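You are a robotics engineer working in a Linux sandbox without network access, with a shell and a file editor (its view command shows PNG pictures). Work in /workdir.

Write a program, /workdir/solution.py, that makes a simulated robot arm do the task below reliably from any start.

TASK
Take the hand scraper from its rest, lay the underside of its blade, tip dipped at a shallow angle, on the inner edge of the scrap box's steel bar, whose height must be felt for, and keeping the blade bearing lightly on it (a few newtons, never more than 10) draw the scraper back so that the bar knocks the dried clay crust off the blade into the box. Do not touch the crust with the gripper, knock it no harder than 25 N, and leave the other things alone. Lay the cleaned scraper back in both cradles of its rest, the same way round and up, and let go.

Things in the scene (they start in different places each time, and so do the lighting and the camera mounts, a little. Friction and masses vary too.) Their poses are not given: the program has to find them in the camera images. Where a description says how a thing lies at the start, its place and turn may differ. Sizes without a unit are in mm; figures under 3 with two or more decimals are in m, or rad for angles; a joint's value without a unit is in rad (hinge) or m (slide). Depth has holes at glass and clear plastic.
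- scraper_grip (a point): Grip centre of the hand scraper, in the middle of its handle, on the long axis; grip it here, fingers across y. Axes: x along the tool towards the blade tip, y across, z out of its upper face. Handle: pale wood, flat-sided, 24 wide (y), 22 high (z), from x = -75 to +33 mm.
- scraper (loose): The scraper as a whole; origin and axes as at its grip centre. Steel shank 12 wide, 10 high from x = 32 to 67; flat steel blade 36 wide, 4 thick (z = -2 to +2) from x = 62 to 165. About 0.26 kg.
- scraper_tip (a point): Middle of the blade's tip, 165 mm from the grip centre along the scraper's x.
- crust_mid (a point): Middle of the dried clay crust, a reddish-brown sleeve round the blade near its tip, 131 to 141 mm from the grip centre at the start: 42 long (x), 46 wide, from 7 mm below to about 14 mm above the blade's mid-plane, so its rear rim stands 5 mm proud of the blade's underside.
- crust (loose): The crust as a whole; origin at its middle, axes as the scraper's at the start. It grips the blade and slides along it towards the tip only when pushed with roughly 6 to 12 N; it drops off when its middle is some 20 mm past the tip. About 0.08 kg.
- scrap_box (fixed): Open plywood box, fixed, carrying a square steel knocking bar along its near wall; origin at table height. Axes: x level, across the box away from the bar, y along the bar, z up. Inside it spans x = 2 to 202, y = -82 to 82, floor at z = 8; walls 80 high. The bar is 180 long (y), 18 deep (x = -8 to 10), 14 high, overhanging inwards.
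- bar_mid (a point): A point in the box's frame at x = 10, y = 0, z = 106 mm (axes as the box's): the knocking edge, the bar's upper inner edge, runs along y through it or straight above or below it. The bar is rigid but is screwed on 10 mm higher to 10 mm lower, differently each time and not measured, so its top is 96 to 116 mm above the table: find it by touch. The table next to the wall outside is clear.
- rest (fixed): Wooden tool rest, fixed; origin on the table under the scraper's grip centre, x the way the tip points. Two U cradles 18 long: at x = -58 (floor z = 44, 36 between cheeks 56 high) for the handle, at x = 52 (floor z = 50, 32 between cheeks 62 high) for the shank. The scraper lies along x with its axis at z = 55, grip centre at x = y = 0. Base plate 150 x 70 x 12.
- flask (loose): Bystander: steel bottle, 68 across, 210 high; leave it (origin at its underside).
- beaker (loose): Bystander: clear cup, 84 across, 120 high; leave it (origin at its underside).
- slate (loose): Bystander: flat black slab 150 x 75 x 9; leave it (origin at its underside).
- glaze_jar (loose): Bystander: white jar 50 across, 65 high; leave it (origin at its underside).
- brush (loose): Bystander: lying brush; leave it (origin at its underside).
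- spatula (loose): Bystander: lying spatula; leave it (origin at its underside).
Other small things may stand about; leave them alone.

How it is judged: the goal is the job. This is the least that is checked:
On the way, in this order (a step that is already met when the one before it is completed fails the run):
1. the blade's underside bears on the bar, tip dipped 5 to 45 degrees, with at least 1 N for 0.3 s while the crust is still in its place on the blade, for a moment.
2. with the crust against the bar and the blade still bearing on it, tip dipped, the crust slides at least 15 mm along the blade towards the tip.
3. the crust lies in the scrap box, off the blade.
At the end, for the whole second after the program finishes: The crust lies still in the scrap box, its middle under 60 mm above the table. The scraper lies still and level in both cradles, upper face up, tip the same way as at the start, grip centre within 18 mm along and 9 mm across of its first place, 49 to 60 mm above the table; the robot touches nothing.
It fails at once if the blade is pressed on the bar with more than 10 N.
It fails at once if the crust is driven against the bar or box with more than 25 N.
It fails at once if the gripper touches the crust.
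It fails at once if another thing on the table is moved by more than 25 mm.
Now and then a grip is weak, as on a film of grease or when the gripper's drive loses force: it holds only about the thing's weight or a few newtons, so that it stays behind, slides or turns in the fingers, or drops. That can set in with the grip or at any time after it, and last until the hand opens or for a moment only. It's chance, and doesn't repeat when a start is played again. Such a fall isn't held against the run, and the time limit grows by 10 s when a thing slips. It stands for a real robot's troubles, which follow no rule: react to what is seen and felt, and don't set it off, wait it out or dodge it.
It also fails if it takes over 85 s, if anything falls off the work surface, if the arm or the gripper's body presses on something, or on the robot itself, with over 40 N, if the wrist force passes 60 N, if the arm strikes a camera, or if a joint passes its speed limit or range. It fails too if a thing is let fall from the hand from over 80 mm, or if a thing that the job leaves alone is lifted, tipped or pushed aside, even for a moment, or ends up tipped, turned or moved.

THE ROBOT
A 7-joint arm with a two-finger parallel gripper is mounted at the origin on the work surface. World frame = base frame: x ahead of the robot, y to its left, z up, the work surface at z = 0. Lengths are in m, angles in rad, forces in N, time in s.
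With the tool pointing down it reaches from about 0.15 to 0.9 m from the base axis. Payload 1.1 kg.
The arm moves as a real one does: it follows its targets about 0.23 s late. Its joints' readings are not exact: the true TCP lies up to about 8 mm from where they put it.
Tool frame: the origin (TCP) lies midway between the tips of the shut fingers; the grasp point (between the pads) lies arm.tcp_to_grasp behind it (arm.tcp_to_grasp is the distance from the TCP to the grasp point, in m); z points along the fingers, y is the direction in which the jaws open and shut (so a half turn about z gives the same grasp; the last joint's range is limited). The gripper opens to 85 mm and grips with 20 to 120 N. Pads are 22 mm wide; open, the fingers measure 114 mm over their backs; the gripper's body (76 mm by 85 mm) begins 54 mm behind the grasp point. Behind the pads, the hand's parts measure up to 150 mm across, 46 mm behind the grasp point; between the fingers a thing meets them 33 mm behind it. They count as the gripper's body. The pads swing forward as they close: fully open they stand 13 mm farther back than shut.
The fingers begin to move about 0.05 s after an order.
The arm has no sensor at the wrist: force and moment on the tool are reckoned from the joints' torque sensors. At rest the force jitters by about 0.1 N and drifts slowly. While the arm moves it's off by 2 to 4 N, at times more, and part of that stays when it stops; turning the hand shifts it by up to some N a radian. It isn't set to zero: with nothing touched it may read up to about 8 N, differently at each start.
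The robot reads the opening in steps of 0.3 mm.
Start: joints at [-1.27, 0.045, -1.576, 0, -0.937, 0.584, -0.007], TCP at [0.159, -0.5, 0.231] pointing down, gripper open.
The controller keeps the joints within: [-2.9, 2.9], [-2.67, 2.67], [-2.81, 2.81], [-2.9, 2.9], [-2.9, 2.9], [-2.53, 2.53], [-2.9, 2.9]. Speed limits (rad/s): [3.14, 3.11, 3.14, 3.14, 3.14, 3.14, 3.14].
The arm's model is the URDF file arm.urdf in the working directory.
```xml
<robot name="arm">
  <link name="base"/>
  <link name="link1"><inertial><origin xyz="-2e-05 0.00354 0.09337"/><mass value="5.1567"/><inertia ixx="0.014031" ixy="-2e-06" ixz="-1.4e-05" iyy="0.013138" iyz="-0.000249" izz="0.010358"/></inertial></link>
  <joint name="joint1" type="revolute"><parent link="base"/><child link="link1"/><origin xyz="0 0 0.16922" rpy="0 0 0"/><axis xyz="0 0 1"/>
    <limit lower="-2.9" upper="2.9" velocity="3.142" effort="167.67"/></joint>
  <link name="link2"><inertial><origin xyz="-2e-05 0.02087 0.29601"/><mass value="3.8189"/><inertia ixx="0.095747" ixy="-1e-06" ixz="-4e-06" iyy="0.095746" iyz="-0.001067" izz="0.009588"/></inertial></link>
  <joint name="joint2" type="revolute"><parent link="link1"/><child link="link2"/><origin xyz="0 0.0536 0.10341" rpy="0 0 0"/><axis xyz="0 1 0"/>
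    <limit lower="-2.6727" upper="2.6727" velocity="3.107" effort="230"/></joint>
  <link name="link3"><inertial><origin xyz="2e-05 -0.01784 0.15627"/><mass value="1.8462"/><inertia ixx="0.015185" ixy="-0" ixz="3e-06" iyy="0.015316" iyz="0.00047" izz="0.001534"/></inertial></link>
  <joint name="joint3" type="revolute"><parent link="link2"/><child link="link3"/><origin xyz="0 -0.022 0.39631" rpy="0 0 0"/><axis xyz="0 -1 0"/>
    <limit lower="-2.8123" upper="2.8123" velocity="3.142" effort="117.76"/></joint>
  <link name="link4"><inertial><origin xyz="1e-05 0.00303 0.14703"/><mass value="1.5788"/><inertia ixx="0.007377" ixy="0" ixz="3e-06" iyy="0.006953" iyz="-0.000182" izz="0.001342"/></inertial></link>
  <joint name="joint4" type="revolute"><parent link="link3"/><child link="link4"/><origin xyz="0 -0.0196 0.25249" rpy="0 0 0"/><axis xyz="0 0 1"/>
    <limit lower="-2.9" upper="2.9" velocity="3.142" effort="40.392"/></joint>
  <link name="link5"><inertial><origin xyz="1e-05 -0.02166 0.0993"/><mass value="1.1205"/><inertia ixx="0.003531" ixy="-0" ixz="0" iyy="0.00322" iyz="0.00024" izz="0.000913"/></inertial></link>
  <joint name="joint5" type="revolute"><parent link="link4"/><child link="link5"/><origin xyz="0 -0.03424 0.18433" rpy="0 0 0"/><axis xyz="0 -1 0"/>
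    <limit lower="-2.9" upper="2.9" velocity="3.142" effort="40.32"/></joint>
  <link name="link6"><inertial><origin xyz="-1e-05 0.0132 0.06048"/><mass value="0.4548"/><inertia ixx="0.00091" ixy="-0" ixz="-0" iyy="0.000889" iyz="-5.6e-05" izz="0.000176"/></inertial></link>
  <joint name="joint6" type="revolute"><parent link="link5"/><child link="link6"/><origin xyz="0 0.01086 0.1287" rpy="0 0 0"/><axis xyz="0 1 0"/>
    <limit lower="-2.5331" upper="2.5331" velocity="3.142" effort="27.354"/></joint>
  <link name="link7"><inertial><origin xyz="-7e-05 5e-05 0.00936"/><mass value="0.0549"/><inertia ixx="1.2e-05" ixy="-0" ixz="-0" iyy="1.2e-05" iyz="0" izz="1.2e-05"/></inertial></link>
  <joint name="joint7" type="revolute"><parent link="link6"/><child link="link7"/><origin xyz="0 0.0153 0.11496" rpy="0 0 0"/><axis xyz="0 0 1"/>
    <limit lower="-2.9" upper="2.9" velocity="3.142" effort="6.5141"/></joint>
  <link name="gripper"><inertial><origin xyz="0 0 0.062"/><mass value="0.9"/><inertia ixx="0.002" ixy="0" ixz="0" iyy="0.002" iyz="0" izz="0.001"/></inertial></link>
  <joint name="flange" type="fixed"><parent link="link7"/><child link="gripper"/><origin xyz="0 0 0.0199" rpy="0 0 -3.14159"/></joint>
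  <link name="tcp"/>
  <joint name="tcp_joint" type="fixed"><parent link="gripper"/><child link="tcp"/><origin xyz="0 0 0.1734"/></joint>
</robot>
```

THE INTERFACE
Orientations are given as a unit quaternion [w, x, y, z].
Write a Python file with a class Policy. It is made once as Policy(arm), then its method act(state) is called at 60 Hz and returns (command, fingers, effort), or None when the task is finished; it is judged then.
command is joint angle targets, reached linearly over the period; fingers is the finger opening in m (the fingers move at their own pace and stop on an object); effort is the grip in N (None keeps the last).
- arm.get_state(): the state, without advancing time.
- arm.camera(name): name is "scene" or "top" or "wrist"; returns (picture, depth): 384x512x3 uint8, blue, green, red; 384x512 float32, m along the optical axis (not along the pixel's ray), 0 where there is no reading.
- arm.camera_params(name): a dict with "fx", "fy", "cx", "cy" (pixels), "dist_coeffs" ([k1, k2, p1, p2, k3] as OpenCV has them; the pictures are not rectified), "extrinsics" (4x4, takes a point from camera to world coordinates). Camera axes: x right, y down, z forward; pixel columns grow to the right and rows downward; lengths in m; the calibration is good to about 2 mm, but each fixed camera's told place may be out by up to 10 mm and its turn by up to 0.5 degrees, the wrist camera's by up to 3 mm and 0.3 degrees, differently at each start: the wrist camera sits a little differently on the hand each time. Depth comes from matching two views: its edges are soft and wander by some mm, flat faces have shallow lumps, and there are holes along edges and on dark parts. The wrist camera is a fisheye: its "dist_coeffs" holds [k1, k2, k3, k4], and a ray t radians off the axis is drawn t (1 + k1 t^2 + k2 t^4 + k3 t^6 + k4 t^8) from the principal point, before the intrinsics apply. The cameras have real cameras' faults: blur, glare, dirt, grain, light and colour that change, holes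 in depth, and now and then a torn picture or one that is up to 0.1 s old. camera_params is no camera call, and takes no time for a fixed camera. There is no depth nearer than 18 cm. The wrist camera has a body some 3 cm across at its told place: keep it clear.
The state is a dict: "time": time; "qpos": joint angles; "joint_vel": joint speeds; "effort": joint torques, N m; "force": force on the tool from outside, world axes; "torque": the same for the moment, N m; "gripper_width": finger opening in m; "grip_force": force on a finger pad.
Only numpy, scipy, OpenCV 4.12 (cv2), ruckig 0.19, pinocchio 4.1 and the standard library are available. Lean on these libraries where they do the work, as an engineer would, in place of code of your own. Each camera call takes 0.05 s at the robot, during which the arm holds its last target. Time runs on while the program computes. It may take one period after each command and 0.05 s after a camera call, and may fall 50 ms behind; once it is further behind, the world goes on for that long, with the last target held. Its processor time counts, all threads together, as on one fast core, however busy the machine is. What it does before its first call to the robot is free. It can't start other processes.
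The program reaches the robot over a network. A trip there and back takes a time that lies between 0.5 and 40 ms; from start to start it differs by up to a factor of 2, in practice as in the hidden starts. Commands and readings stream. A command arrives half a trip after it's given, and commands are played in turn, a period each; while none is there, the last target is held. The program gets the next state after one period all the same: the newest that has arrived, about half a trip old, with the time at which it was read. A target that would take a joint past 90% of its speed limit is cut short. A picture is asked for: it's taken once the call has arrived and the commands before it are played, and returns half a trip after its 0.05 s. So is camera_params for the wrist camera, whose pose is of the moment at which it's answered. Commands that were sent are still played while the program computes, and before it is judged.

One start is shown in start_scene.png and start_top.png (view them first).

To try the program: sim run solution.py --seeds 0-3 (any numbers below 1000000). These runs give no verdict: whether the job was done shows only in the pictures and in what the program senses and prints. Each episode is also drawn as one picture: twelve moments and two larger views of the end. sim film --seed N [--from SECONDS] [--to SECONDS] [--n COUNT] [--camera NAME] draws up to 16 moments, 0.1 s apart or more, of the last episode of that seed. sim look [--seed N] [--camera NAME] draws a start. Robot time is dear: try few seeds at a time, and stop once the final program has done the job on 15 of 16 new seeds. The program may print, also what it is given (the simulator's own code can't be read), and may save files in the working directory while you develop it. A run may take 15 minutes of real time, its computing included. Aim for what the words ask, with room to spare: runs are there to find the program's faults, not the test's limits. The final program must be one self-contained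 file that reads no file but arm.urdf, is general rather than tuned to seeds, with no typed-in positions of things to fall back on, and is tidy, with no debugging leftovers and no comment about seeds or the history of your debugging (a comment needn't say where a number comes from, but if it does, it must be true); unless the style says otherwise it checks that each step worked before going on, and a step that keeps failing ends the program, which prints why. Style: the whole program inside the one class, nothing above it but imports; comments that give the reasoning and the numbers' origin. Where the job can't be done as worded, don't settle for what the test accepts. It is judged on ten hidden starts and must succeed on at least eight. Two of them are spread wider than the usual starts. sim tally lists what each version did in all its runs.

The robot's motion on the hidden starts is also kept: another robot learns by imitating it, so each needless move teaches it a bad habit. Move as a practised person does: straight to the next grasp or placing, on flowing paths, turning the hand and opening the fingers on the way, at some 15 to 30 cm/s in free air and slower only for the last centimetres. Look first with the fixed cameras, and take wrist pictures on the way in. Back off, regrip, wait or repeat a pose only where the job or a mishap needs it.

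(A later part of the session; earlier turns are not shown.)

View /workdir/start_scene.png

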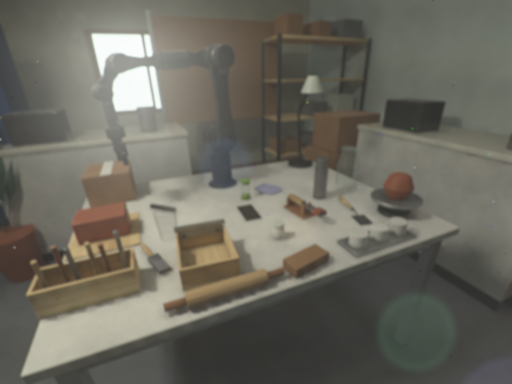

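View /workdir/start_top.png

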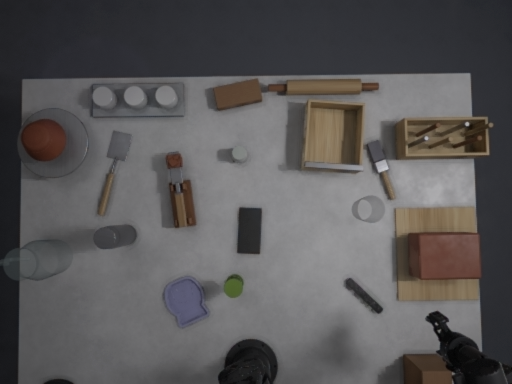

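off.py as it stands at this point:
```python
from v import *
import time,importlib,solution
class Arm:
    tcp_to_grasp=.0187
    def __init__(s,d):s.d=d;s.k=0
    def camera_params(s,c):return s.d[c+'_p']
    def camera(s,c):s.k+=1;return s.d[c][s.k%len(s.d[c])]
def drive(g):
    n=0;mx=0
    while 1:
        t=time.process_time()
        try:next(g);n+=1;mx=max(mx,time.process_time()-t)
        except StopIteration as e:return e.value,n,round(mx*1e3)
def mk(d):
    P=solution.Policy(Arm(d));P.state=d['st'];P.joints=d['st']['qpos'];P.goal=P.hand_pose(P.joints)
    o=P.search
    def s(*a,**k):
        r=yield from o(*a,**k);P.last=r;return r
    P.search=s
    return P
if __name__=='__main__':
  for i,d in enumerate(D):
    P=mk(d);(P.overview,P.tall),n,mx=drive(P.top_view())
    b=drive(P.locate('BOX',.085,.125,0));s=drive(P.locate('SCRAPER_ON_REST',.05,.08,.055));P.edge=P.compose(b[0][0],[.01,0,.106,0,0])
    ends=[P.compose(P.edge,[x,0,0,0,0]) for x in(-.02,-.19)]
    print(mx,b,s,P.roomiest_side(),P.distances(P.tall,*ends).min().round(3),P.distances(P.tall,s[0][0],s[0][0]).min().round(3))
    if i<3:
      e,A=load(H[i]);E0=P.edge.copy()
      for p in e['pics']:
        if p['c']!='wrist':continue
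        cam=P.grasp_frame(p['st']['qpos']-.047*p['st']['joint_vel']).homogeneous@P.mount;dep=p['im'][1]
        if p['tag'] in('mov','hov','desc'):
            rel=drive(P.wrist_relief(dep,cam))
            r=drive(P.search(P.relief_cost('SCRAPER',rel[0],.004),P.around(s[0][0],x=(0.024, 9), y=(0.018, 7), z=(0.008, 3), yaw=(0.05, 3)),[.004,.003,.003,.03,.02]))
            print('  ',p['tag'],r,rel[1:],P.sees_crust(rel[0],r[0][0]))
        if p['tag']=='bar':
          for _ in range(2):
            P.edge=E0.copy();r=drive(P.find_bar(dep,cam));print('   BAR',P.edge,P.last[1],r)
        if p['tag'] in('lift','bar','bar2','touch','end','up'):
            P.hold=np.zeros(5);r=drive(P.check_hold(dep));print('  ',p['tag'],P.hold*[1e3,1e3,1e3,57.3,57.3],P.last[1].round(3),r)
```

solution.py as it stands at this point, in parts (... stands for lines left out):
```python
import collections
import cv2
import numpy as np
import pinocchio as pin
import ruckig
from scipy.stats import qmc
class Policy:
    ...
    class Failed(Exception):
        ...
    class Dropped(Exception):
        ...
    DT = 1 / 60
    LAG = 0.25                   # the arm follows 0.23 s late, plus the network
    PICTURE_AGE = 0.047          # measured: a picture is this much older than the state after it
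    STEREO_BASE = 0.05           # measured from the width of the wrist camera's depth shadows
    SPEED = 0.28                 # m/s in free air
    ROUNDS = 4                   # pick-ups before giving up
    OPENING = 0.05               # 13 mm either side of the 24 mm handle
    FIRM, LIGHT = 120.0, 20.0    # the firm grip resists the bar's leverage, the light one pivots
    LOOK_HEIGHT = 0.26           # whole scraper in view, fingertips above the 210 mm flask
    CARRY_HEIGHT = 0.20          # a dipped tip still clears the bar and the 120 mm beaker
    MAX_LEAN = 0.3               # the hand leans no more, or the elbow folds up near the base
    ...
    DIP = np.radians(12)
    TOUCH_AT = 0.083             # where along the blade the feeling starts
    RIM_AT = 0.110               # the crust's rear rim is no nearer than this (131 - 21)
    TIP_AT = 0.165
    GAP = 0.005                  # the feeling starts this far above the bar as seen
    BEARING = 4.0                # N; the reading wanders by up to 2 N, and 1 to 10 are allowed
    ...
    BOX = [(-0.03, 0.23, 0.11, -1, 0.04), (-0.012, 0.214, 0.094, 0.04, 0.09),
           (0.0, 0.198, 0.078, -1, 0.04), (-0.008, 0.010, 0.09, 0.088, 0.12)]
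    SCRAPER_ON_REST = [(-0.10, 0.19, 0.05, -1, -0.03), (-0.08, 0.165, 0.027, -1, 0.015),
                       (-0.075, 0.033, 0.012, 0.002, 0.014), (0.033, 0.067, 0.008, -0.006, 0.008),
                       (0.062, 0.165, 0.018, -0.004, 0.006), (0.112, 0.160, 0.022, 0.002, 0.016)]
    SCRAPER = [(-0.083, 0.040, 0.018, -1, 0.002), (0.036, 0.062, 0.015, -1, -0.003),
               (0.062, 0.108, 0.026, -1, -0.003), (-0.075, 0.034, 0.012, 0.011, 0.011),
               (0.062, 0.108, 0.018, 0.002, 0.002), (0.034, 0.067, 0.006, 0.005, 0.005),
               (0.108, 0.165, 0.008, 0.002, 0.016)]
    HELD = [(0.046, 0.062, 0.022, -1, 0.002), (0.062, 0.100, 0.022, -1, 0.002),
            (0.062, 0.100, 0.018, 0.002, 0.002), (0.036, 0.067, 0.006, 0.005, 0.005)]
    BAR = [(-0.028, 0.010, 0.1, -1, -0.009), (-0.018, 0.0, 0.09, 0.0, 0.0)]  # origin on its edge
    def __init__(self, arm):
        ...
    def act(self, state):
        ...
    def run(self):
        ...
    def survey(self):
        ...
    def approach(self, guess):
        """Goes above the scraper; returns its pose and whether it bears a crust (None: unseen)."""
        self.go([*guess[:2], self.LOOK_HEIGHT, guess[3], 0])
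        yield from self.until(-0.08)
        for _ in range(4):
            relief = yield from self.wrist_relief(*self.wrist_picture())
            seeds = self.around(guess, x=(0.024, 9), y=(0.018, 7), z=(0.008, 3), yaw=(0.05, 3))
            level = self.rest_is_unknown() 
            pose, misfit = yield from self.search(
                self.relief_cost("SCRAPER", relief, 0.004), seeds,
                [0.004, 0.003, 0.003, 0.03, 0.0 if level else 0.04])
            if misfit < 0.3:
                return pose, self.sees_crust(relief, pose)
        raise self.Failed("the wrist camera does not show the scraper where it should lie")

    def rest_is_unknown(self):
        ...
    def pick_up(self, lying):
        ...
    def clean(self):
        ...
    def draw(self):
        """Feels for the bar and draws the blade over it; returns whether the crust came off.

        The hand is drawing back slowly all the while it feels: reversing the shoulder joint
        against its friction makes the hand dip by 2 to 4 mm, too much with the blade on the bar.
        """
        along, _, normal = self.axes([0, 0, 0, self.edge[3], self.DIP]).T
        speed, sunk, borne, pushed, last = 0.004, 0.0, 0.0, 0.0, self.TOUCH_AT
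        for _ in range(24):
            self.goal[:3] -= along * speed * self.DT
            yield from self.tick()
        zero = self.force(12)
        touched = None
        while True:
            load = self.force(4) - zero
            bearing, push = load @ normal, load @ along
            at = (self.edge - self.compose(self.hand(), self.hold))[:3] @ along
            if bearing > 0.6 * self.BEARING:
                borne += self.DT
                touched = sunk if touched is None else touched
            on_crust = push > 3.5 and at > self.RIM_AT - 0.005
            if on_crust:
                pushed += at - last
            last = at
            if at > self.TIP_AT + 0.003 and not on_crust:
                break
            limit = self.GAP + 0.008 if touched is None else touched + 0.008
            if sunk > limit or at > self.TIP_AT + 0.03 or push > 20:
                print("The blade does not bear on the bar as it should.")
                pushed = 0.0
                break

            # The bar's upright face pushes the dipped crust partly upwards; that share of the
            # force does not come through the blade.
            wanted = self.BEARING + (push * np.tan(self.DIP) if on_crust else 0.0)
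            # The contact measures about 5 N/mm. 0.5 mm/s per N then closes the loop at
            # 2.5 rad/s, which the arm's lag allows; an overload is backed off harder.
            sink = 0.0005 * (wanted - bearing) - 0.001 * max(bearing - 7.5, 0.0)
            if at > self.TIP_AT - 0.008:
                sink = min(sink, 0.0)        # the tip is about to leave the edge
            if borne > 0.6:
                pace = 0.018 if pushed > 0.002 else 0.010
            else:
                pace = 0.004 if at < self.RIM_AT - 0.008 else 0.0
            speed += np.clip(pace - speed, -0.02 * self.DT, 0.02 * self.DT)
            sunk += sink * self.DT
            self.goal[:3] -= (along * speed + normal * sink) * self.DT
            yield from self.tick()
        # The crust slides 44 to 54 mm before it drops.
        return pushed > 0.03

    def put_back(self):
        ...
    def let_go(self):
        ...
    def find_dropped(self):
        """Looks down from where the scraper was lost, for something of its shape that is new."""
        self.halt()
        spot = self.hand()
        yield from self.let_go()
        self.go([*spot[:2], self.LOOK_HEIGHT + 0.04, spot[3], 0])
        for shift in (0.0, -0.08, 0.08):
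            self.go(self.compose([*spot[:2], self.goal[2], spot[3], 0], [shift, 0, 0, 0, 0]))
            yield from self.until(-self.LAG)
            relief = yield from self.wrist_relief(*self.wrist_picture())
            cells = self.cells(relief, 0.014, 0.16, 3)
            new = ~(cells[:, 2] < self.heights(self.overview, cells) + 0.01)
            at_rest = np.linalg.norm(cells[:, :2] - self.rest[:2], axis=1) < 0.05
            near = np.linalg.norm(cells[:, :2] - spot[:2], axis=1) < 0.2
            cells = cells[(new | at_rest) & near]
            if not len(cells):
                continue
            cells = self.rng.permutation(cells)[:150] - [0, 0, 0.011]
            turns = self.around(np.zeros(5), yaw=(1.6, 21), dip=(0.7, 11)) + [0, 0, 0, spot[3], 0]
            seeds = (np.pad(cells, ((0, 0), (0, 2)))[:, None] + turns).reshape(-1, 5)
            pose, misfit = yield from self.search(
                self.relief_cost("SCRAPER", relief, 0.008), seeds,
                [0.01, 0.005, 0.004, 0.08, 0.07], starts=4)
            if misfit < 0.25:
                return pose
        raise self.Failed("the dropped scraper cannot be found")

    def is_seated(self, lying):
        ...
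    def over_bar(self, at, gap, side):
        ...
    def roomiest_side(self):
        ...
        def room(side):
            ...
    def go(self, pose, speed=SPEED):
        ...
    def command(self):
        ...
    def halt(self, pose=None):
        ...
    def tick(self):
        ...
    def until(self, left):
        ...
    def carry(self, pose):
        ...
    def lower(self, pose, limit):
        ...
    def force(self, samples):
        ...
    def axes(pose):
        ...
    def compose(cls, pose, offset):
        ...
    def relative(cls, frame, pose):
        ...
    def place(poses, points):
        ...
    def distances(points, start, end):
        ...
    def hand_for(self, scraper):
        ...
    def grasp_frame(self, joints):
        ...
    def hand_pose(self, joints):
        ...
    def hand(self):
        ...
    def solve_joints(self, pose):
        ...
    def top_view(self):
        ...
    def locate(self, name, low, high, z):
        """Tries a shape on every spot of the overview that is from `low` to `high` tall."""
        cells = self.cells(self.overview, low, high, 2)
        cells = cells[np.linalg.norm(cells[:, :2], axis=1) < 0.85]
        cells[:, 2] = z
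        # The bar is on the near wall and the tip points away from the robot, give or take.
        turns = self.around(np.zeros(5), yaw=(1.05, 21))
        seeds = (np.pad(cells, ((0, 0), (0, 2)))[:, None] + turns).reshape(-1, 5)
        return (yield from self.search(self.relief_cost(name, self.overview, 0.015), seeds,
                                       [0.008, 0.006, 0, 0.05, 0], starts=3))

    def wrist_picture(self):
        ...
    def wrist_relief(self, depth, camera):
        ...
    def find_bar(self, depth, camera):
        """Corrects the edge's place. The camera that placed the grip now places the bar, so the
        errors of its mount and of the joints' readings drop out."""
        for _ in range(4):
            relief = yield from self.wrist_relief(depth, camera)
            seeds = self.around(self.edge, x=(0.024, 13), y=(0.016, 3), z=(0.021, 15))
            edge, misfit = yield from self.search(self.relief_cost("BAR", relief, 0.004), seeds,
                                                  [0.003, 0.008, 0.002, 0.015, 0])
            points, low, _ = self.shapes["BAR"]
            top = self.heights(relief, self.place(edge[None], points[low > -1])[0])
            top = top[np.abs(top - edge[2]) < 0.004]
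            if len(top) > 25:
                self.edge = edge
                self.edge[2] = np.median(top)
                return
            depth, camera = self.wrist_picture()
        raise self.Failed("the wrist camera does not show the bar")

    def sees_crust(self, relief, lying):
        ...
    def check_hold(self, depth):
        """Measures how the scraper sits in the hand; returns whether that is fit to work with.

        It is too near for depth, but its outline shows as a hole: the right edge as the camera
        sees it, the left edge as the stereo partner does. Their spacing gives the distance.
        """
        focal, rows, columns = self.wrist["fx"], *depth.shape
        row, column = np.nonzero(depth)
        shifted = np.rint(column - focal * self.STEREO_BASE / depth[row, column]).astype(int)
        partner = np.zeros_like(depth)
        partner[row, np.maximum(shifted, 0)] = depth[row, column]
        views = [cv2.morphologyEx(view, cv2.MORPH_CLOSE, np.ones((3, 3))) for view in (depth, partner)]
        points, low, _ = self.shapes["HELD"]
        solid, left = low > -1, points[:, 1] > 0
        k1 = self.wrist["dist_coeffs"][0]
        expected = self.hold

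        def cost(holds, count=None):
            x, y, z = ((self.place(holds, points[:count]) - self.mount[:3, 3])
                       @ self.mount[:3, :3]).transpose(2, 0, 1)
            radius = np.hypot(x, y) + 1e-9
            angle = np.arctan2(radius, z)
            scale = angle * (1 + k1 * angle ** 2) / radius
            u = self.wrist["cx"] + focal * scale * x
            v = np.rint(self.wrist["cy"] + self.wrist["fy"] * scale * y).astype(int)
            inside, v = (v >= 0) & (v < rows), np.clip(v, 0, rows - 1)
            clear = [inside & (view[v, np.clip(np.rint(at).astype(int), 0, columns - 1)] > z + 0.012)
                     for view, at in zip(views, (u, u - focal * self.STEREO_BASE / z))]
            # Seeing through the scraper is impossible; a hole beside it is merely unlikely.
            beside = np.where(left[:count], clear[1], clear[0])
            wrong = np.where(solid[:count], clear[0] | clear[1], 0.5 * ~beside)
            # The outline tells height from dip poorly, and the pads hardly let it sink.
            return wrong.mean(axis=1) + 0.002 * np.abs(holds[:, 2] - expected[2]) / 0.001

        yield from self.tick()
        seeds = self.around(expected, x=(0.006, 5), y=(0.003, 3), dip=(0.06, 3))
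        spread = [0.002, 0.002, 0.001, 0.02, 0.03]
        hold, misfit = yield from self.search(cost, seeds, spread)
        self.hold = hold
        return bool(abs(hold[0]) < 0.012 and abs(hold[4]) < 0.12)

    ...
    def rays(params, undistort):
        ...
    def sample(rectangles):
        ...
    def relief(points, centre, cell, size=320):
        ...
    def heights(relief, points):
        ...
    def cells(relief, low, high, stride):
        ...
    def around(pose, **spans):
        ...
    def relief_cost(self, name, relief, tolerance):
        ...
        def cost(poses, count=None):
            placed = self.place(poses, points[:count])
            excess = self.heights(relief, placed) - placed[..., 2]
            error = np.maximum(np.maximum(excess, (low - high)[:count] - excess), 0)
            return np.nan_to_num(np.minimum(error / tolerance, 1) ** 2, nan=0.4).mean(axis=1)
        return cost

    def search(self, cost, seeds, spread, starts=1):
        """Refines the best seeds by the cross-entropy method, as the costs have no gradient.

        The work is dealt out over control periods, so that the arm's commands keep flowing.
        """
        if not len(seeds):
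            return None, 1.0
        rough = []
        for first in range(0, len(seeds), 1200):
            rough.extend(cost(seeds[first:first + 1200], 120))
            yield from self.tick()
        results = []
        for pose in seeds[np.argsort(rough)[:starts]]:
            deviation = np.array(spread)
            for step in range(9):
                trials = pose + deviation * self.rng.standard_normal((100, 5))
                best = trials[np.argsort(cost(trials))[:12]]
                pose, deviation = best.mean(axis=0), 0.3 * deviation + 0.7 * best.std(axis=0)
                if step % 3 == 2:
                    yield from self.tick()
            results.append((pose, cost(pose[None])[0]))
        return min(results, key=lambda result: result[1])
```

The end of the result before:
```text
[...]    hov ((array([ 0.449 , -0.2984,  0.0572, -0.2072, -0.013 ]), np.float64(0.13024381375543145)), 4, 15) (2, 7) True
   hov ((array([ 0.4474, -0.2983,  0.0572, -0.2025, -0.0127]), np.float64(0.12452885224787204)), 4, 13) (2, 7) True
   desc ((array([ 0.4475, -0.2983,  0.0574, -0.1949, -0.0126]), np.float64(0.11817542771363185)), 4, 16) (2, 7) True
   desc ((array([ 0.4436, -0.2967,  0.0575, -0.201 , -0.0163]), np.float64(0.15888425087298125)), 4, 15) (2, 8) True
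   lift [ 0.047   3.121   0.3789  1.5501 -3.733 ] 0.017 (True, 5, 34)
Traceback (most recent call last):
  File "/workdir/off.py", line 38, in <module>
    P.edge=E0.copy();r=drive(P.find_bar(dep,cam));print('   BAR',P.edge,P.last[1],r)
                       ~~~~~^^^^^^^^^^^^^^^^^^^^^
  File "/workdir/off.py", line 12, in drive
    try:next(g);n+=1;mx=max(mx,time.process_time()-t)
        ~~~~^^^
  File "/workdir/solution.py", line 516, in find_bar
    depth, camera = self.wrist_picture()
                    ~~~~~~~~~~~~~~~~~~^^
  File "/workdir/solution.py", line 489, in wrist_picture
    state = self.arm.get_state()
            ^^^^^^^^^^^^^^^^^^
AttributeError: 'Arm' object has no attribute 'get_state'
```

```bash
cd /workdir; python3 - <<'E'
s=open('solution.py').read()
a=s.index('    def search(self')
s=s[:a]+'''    def search(self, cost, seeds, reach, starts=1):
        """Refines the best seeds by scanning one freedom at a time, as the costs have no gradient.

        The work is dealt out over control periods, so that the arm's commands keep flowing.
        """
        if not len(seeds):
            return None, 1.0
        rough = []
        for first in range(0, len(seeds), 800):
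            rough.extend(cost(seeds[first:first + 800], 120))
            yield from self.tick()
        results = []
        for pose in seeds[np.argsort(rough)[:starts]]:
            for scale in (1.0, 1.0, 0.7, 0.4, 0.25):
                for freedom in np.flatnonzero(reach):
                    steps = np.zeros((21, 5))
                    steps[:, freedom] = np.linspace(-1, 1, 21) * reach[freedom] * scale
                    # Turning about the shape's middle leaves its place much as it was.
                    steps[:, 1:3] += steps[:, 3:] * [-cost.middle, cost.middle]
                    trials = pose + np.c_[steps[:, :3] @ self.axes(pose).T, steps[:, 3:]]
                    costs = cost(trials)
                    # The mean of the nearly best lands in the middle of a flat minimum.
                    pose = np.average(trials, axis=0, weights=np.exp((costs.min() - costs) / 0.002))
                if scale != 0.4:
                    yield from self.tick()
            results.append((pose, cost(pose[None])[0]))
        return min(results, key=lambda result: result[1])
'''
s=s.replace("nan=0.4).mean(axis=1)\n        return cost","nan=0.4).mean(axis=1)\n        cost.middle = points[:, 0].mean()\n        return cost")
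s=s.replace("        yield from self.tick()\n        seeds = self.around(expected","        cost.middle = 0.0\n        yield from self.tick()\n        seeds = self.around(expected")
s=s.replace("[0.008, 0.006, 0, 0.05, 0]","[0.02, 0.012, 0, 0.1, 0]").replace("[0.003, 0.008, 0.002, 0.015, 0]","[0.006, 0.02, 0.004, 0.04, 0]").replace("[0.002, 0.002, 0.001, 0.02, 0.03]","[0.006, 0.004, 0.003, 0.05, 0.08]")
s=s.replace("[0.004, 0.003, 0.003, 0.03, 0.0 if level else 0.04]","[0.02, 0.006, 0.006, 0.08, 0.0 if level else 0.08]").replace("[0.01, 0.005, 0.004, 0.08, 0.07]","[0.04, 0.012, 0.008, 0.15, 0.15]")
open('solution.py','w').write(s)
s=open('off.py').read()
s=s.replace("[.004,.003,.003,.03,.02]","[.02,.006,.006,.08,.05]").replace("    def camera(s","    def get_state(s):raise KeyError\n    def camera(s")
s=s.replace("            P.edge=E0.copy();r=drive(P.find_bar(dep,cam));print('   BAR',P.edge,P.last[1],r)","            P.edge=E0.copy()\n            try:r=drive(P.find_bar(dep,cam));print('   BAR',P.edge,P.last[1],r)\n            except KeyError:print('   nobar',P.last)").replace("range(2)","range(1)")
open('off.py','w').write(s)
E
OMP_NUM_THREADS=1 python3 off.py | sed 's/np.float64//g;s/array//g'
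cat > z5.py <<'E'
from off import *
ims=[]
for i in range(3):
    P=mk(D[i]);(P.overview,P.tall),n,mx=drive(P.top_view());e,A=load(H[i])
    row=[]
    for p in e['pics']:
      if p['c']!='wrist':continue
      cam=P.grasp_frame(p['st']['qpos']).homogeneous@P.mount;dep=p['im'][1]
      if p['tag'] in('hov','bar') :
        rel=drive(P.wrist_relief(dep,cam))[0];c=P.cells(rel,-.01,.009,2);c=c[np.linalg.norm(c[:,:2]-cam[:2,3],axis=1)<.16];print('tilt',np.linalg.lstsq(np.c_[c[:,:2]-cam[:2,3],np.ones(len(c))],c[:,2],rcond=None)[0])
        g=rel[0][::-1,::-1][100:250,100:220];row.append(cv2.resize(col(np.nan_to_num(g),np.isfinite(g),*((.04,.08) if p['tag']=='hov' else (.06,.125))),None,fx=4,fy=4,interpolation=0))
      if p['tag']=='lift':
        for b in(.05,.053,.055,.058):
          P.STEREO_BASE=b;P.hold=np.zeros(5);drive(P.check_hold(dep));print(b,P.hold*[1e3,1e3,1e3,57.3,57.3],P.last[1].round(4))
    ims.append(np.hstack(row))
cv2.imwrite('a.png',np.vstack(ims))
E
python3 z5.py
```

View /workdir/a.png

```text
182 ((([ 0.5055,  0.2804,  0.    , -0.2324,  0.    ]), (0.049016505368748714)), 23, 10) ((([ 0.4648, -0.0961,  0.055 ,  0.1313,  0.    ]), (0.02762414712354859)), 20, 11) -0.04 0.082 0.365
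   mov ((([ 0.4573, -0.0856,  0.0603,  0.2098, -0.0092]), (0.26265017742569285)), 5, 14) (2, 23) True
   mov ((([ 0.46  , -0.0944,  0.06  ,  0.1448, -0.0113]), (0.12689555519104131)), 5, 14) (2, 12) True
   hov ((([ 0.4602, -0.0955,  0.0597,  0.1381, -0.0105]), (0.13913895166206774)), 5, 11) (2, 8) True
   hov ((([ 0.4587, -0.0957,  0.0598,  0.1356, -0.0114]), (0.1258409409443795)), 5, 12) (2, 8) True
   desc ((([ 0.4572, -0.0951,  0.0587,  0.165 , -0.012 ]), (0.14952489521739937)), 5, 13) (2, 8) True
   desc ((([ 0.4621, -0.0954,  0.0601,  0.146 , -0.0129]), (0.1281524671804452)), 5, 14) (2, 8) True
   lift [-2.0905  2.2913  1.0887 -0.0218 -4.1525] 0.023 (True, 6, 24)
   BAR [ 0.5071  0.28    0.1194 -0.2261  0.    ] 0.3266505843561152 (None, 7, 12)
   bar [-1.1929  2.0312  0.9196  0.1004 -3.7967] 0.039 (True, 6, 20)
   bar2 [-1.5973  2.523   0.9507 -0.2282 -4.1302] 0.049 (True, 6, 26)
   touch [-1.8063  2.0062  0.908  -0.0256 -4.2494] 0.055 (True, 6, 24)
   end [-1.8253  0.5836  1.9086  0.2023 -4.1648] 0.041 (True, 6, 25)
   up [-1.253   0.7515  2.2587  0.0231 -4.0321] 0.031 (True, 6, 28)
164 ((([ 0.589 , -0.2742,  0.    ,  0.2091,  0.    ]), (0.05728547873577435)), 21, 11) ((([ 0.4582,  0.3135,  0.055 , -0.0501,  0.    ]), (0.035330279832988455)), 21, 10) 0.0 0.22 0.084
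   mov ((([ 0.4532,  0.3378,  0.0637, -0.0222,  0.032 ]), (0.3777943425651443)), 5, 10) (2, 9) None
   mov ((([ 0.4657,  0.3395,  0.0609, -0.2011,  0.0084]), (0.33756595806818335)), 5, 9) (2, 7) True
   hov ((([ 0.4685,  0.3124,  0.0584, -0.0158, -0.0089]), (0.1295632036070581)), 5, 9) (2, 6) True
   hov ((([ 0.4688,  0.3119,  0.0582, -0.0288, -0.0087]), (0.13915871146430558)), 5, 9) (2, 5) True
   desc ((([ 0.469 ,  0.312 ,  0.0574, -0.017 , -0.0102]), (0.1525283423310065)), 5, 9) (2, 5) True
   desc ((([ 0.4688,  0.3124,  0.059 , -0.0201, -0.0097]), (0.14121260120604995)), 5, 10) (2, 6) True
   lift [ 9.6935  3.3545  1.5588  0.0943 -3.8165] 0.022 (True, 6, 20)
   BAR [ 0.6034 -0.2731  0.1009  0.2406  0.    ] 0.3134307184115114 (None, 7, 10)
   bar [ 9.0145  3.0797  0.8449  0.1178 -3.672 ] 0.022 (True, 6, 31)
   bar2 [ 9.6808  3.2162  2.8749  0.137  -2.7758] 0.042 (True, 6, 27)
   touch [ 9.6911  3.5308  1.3126 -0.2819 -5.1476] 0.053 (True, 6, 30)
   end [ 9.4081  2.4153  1.7378  0.0965 -3.3818] 0.047 (True, 6, 30)
   up [ 9.3283  2.4331  2.1433 -0.1967 -1.6415] 0.063 (True, 6, 23)
136 ((([ 0.5333,  0.2871,  0.    , -0.2081,  0.    ]), (0.047543240095287)), 21, 10) ((([ 0.4484, -0.2984,  0.055 , -0.2443,  0.    ]), (0.04033680694260784)), 20, 10) -0.04 0.047 0.25
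   mov ((([ 0.4484, -0.2941,  0.0571, -0.185 , -0.0093]), (0.18492605134220896)), 5, 9) (2, 6) True
   mov ((([ 0.4507, -0.2974,  0.0572, -0.1931, -0.0108]), (0.12858846462372547)), 5, 9) (2, 6) True
   hov ((([ 0.449 , -0.2983,  0.0572, -0.2085, -0.0123]), (0.1286778498419295)), 5, 10) (2, 6) True
   hov ((([ 0.4477, -0.2984,  0.0572, -0.2039, -0.0126]), (0.12747511915606033)), 5, 10) (2, 6) True
   desc ((([ 0.4476, -0.2983,  0.0573, -0.1965, -0.0143]), (0.12111657339390594)), 5, 10) (2, 6) True
   desc ((([ 0.4494, -0.2984,  0.0577, -0.2033, -0.013 ]), (0.12575657699364412)), 5, 10) (2, 6) True
   lift [-0.7319  4.8646  0.5506  0.1145 -3.7837] 0.024 (True, 6, 21)
   nobar (([ 0.5213,  0.3069,  0.125 , -0.1856,  0.    ]), (0.32875))
   bar [-0.6565  4.7629  0.3459  0.0505 -3.3355] 0.024 (True, 6, 20)
   bar2 [ 0.0469  4.6352 -0.0226  0.5317 -3.2551] 0.044 (True, 6, 27)
   touch [-0.8974  4.4848 -0.0581  0.4422 -2.6419] 0.05 (True, 6, 20)
   end [ 0.7184  1.3115  0.224   0.022  -2.8432] 0.034 (True, 6, 21)
   up [ 0.6157  0.9944  0.9965  0.3332 -2.4691] 0.056 (True, 6, 22)
141 ((([ 0.5603, -0.2533,  0.    ,  0.0287,  0.    ]), (0.05614158367324423)), 22, 11) ((([ 0.5017,  0.1827,  0.055 , -0.1657,  0.    ]), (0.03191143609955652)), 21, 10) 0.0 0.207 0.156
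118 ((([ 0.5451,  0.1699,  0.    , -0.2334,  0.    ]), (0.04436173176325151)), 23, 9) ((([ 0.5474, -0.1297,  0.055 , -0.159 ,  0.    ]), (0.04202540447721887)), 20, 9) 0.0 0.164 0.421
157 ((([ 0.5869, -0.2415,  0.    , -0.1105,  0.    ]), (0.062013280020605584)), 21, 11) ((([ 0.4562,  0.3285,  0.055 , -0.2348,  0.    ]), (0.030922885353250284)), 20, 10) 0.0 0.252 0.087
142 ((([ 0.4276,  0.2483,  0.    , -0.0707,  0.    ]), (0.057856305781136826)), 23, 8) ((([ 0.5037, -0.1233,  0.055 , -0.0757,  0.    ]), (0.03014486144642733)), 20, 8) -0.010000000000000002 0.12 0.407
122 ((([ 0.4754, -0.2653,  0.    , -0.1394,  0.    ]), (0.04970860653844321)), 22, 8) ((([0.5739, 0.1194, 0.055 , 0.1832, 0.    ]), (0.02734690027296408)), 21, 7) 0.0 0.179 0.328
125 ((([0.5475, 0.2563, 0.    , 0.1414, 0.    ]), (0.05535455538740355)), 22, 10) ((([ 0.4542, -0.2329,  0.055 , -0.0837,  0.    ]), (0.038852374307033345)), 21, 11) 0.0 0.126 0.302
117 ((([ 0.4413, -0.251 ,  0.    ,  0.1596,  0.    ]), (0.06447451988304938)), 22, 8) ((([0.5148, 0.2478, 0.055 , 0.2432, 0.    ]), (0.04251464695000688)), 19, 11) 0.04 0.094 0.132
128 ((([ 0.5936,  0.1024,  0.    , -0.1534,  0.    ]), (0.04696335402734046)), 23, 8) ((([ 0.4828, -0.141 ,  0.055 ,  0.1613,  0.    ]), (0.030242314030211038)), 21, 10) 0.0 0.218 0.363
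117 ((([ 0.57  ,  0.097 ,  0.    , -0.2311,  0.    ]), (0.04656057253248326)), 22, 8) ((([ 0.422 , -0.0531,  0.055 , -0.2129,  0.    ]), (0.03376688310366098)), 19, 10) 0.0 0.22 0.323
tilt [0.0085 0.0003 0.0061]
tilt [0.0087 0.0004 0.0061]
0.05 [-2.0905  2.2913  1.0887 -0.0218 -4.1525] 0.0227
0.053 [-1.9837  0.9003  2.7741  0.3562 -1.3723] 0.0253
0.055 [-2.3826  0.6846 -0.1032  0.1167 -2.2188] 0.0186
0.058 [-2.9454 -0.4414 -0.0922  0.4187 -0.2472] 0.0129
tilt [0.0114 0.0096 0.006 ]
tilt [0.0081 0.0077 0.0042]
tilt [0.0082 0.0075 0.0042]
0.05 [ 9.6935  3.3545  1.5588  0.0943 -3.8165] 0.0222
0.053 [ 9.4729  2.8432  0.1687 -0.0512 -2.8407] 0.0159
0.055 [ 9.4445  2.1868  1.5258  0.0849 -0.8377] 0.0136
0.058 [ 9.2711  2.027   0.8781 -0.2808  0.6265] 0.0131
tilt [ 0.0096 -0.0063  0.0039]
tilt [ 0.0081 -0.0104  0.003 ]
tilt [ 0.0078 -0.0105  0.003 ]
0.05 [-0.7319  4.8646  0.5506  0.1145 -3.7837] 0.0244
0.053 [-0.8076  3.5209 -0.2076  0.59   -2.24  ] 0.0202
0.055 [-1.0136  3.4387 -0.1367  0.257  -0.8893] 0.0285
0.058 [-0.7733  1.8692 -1.0435  0.9428  0.4398] 0.0268
tilt [0.0122 0.0036 0.0034]
```

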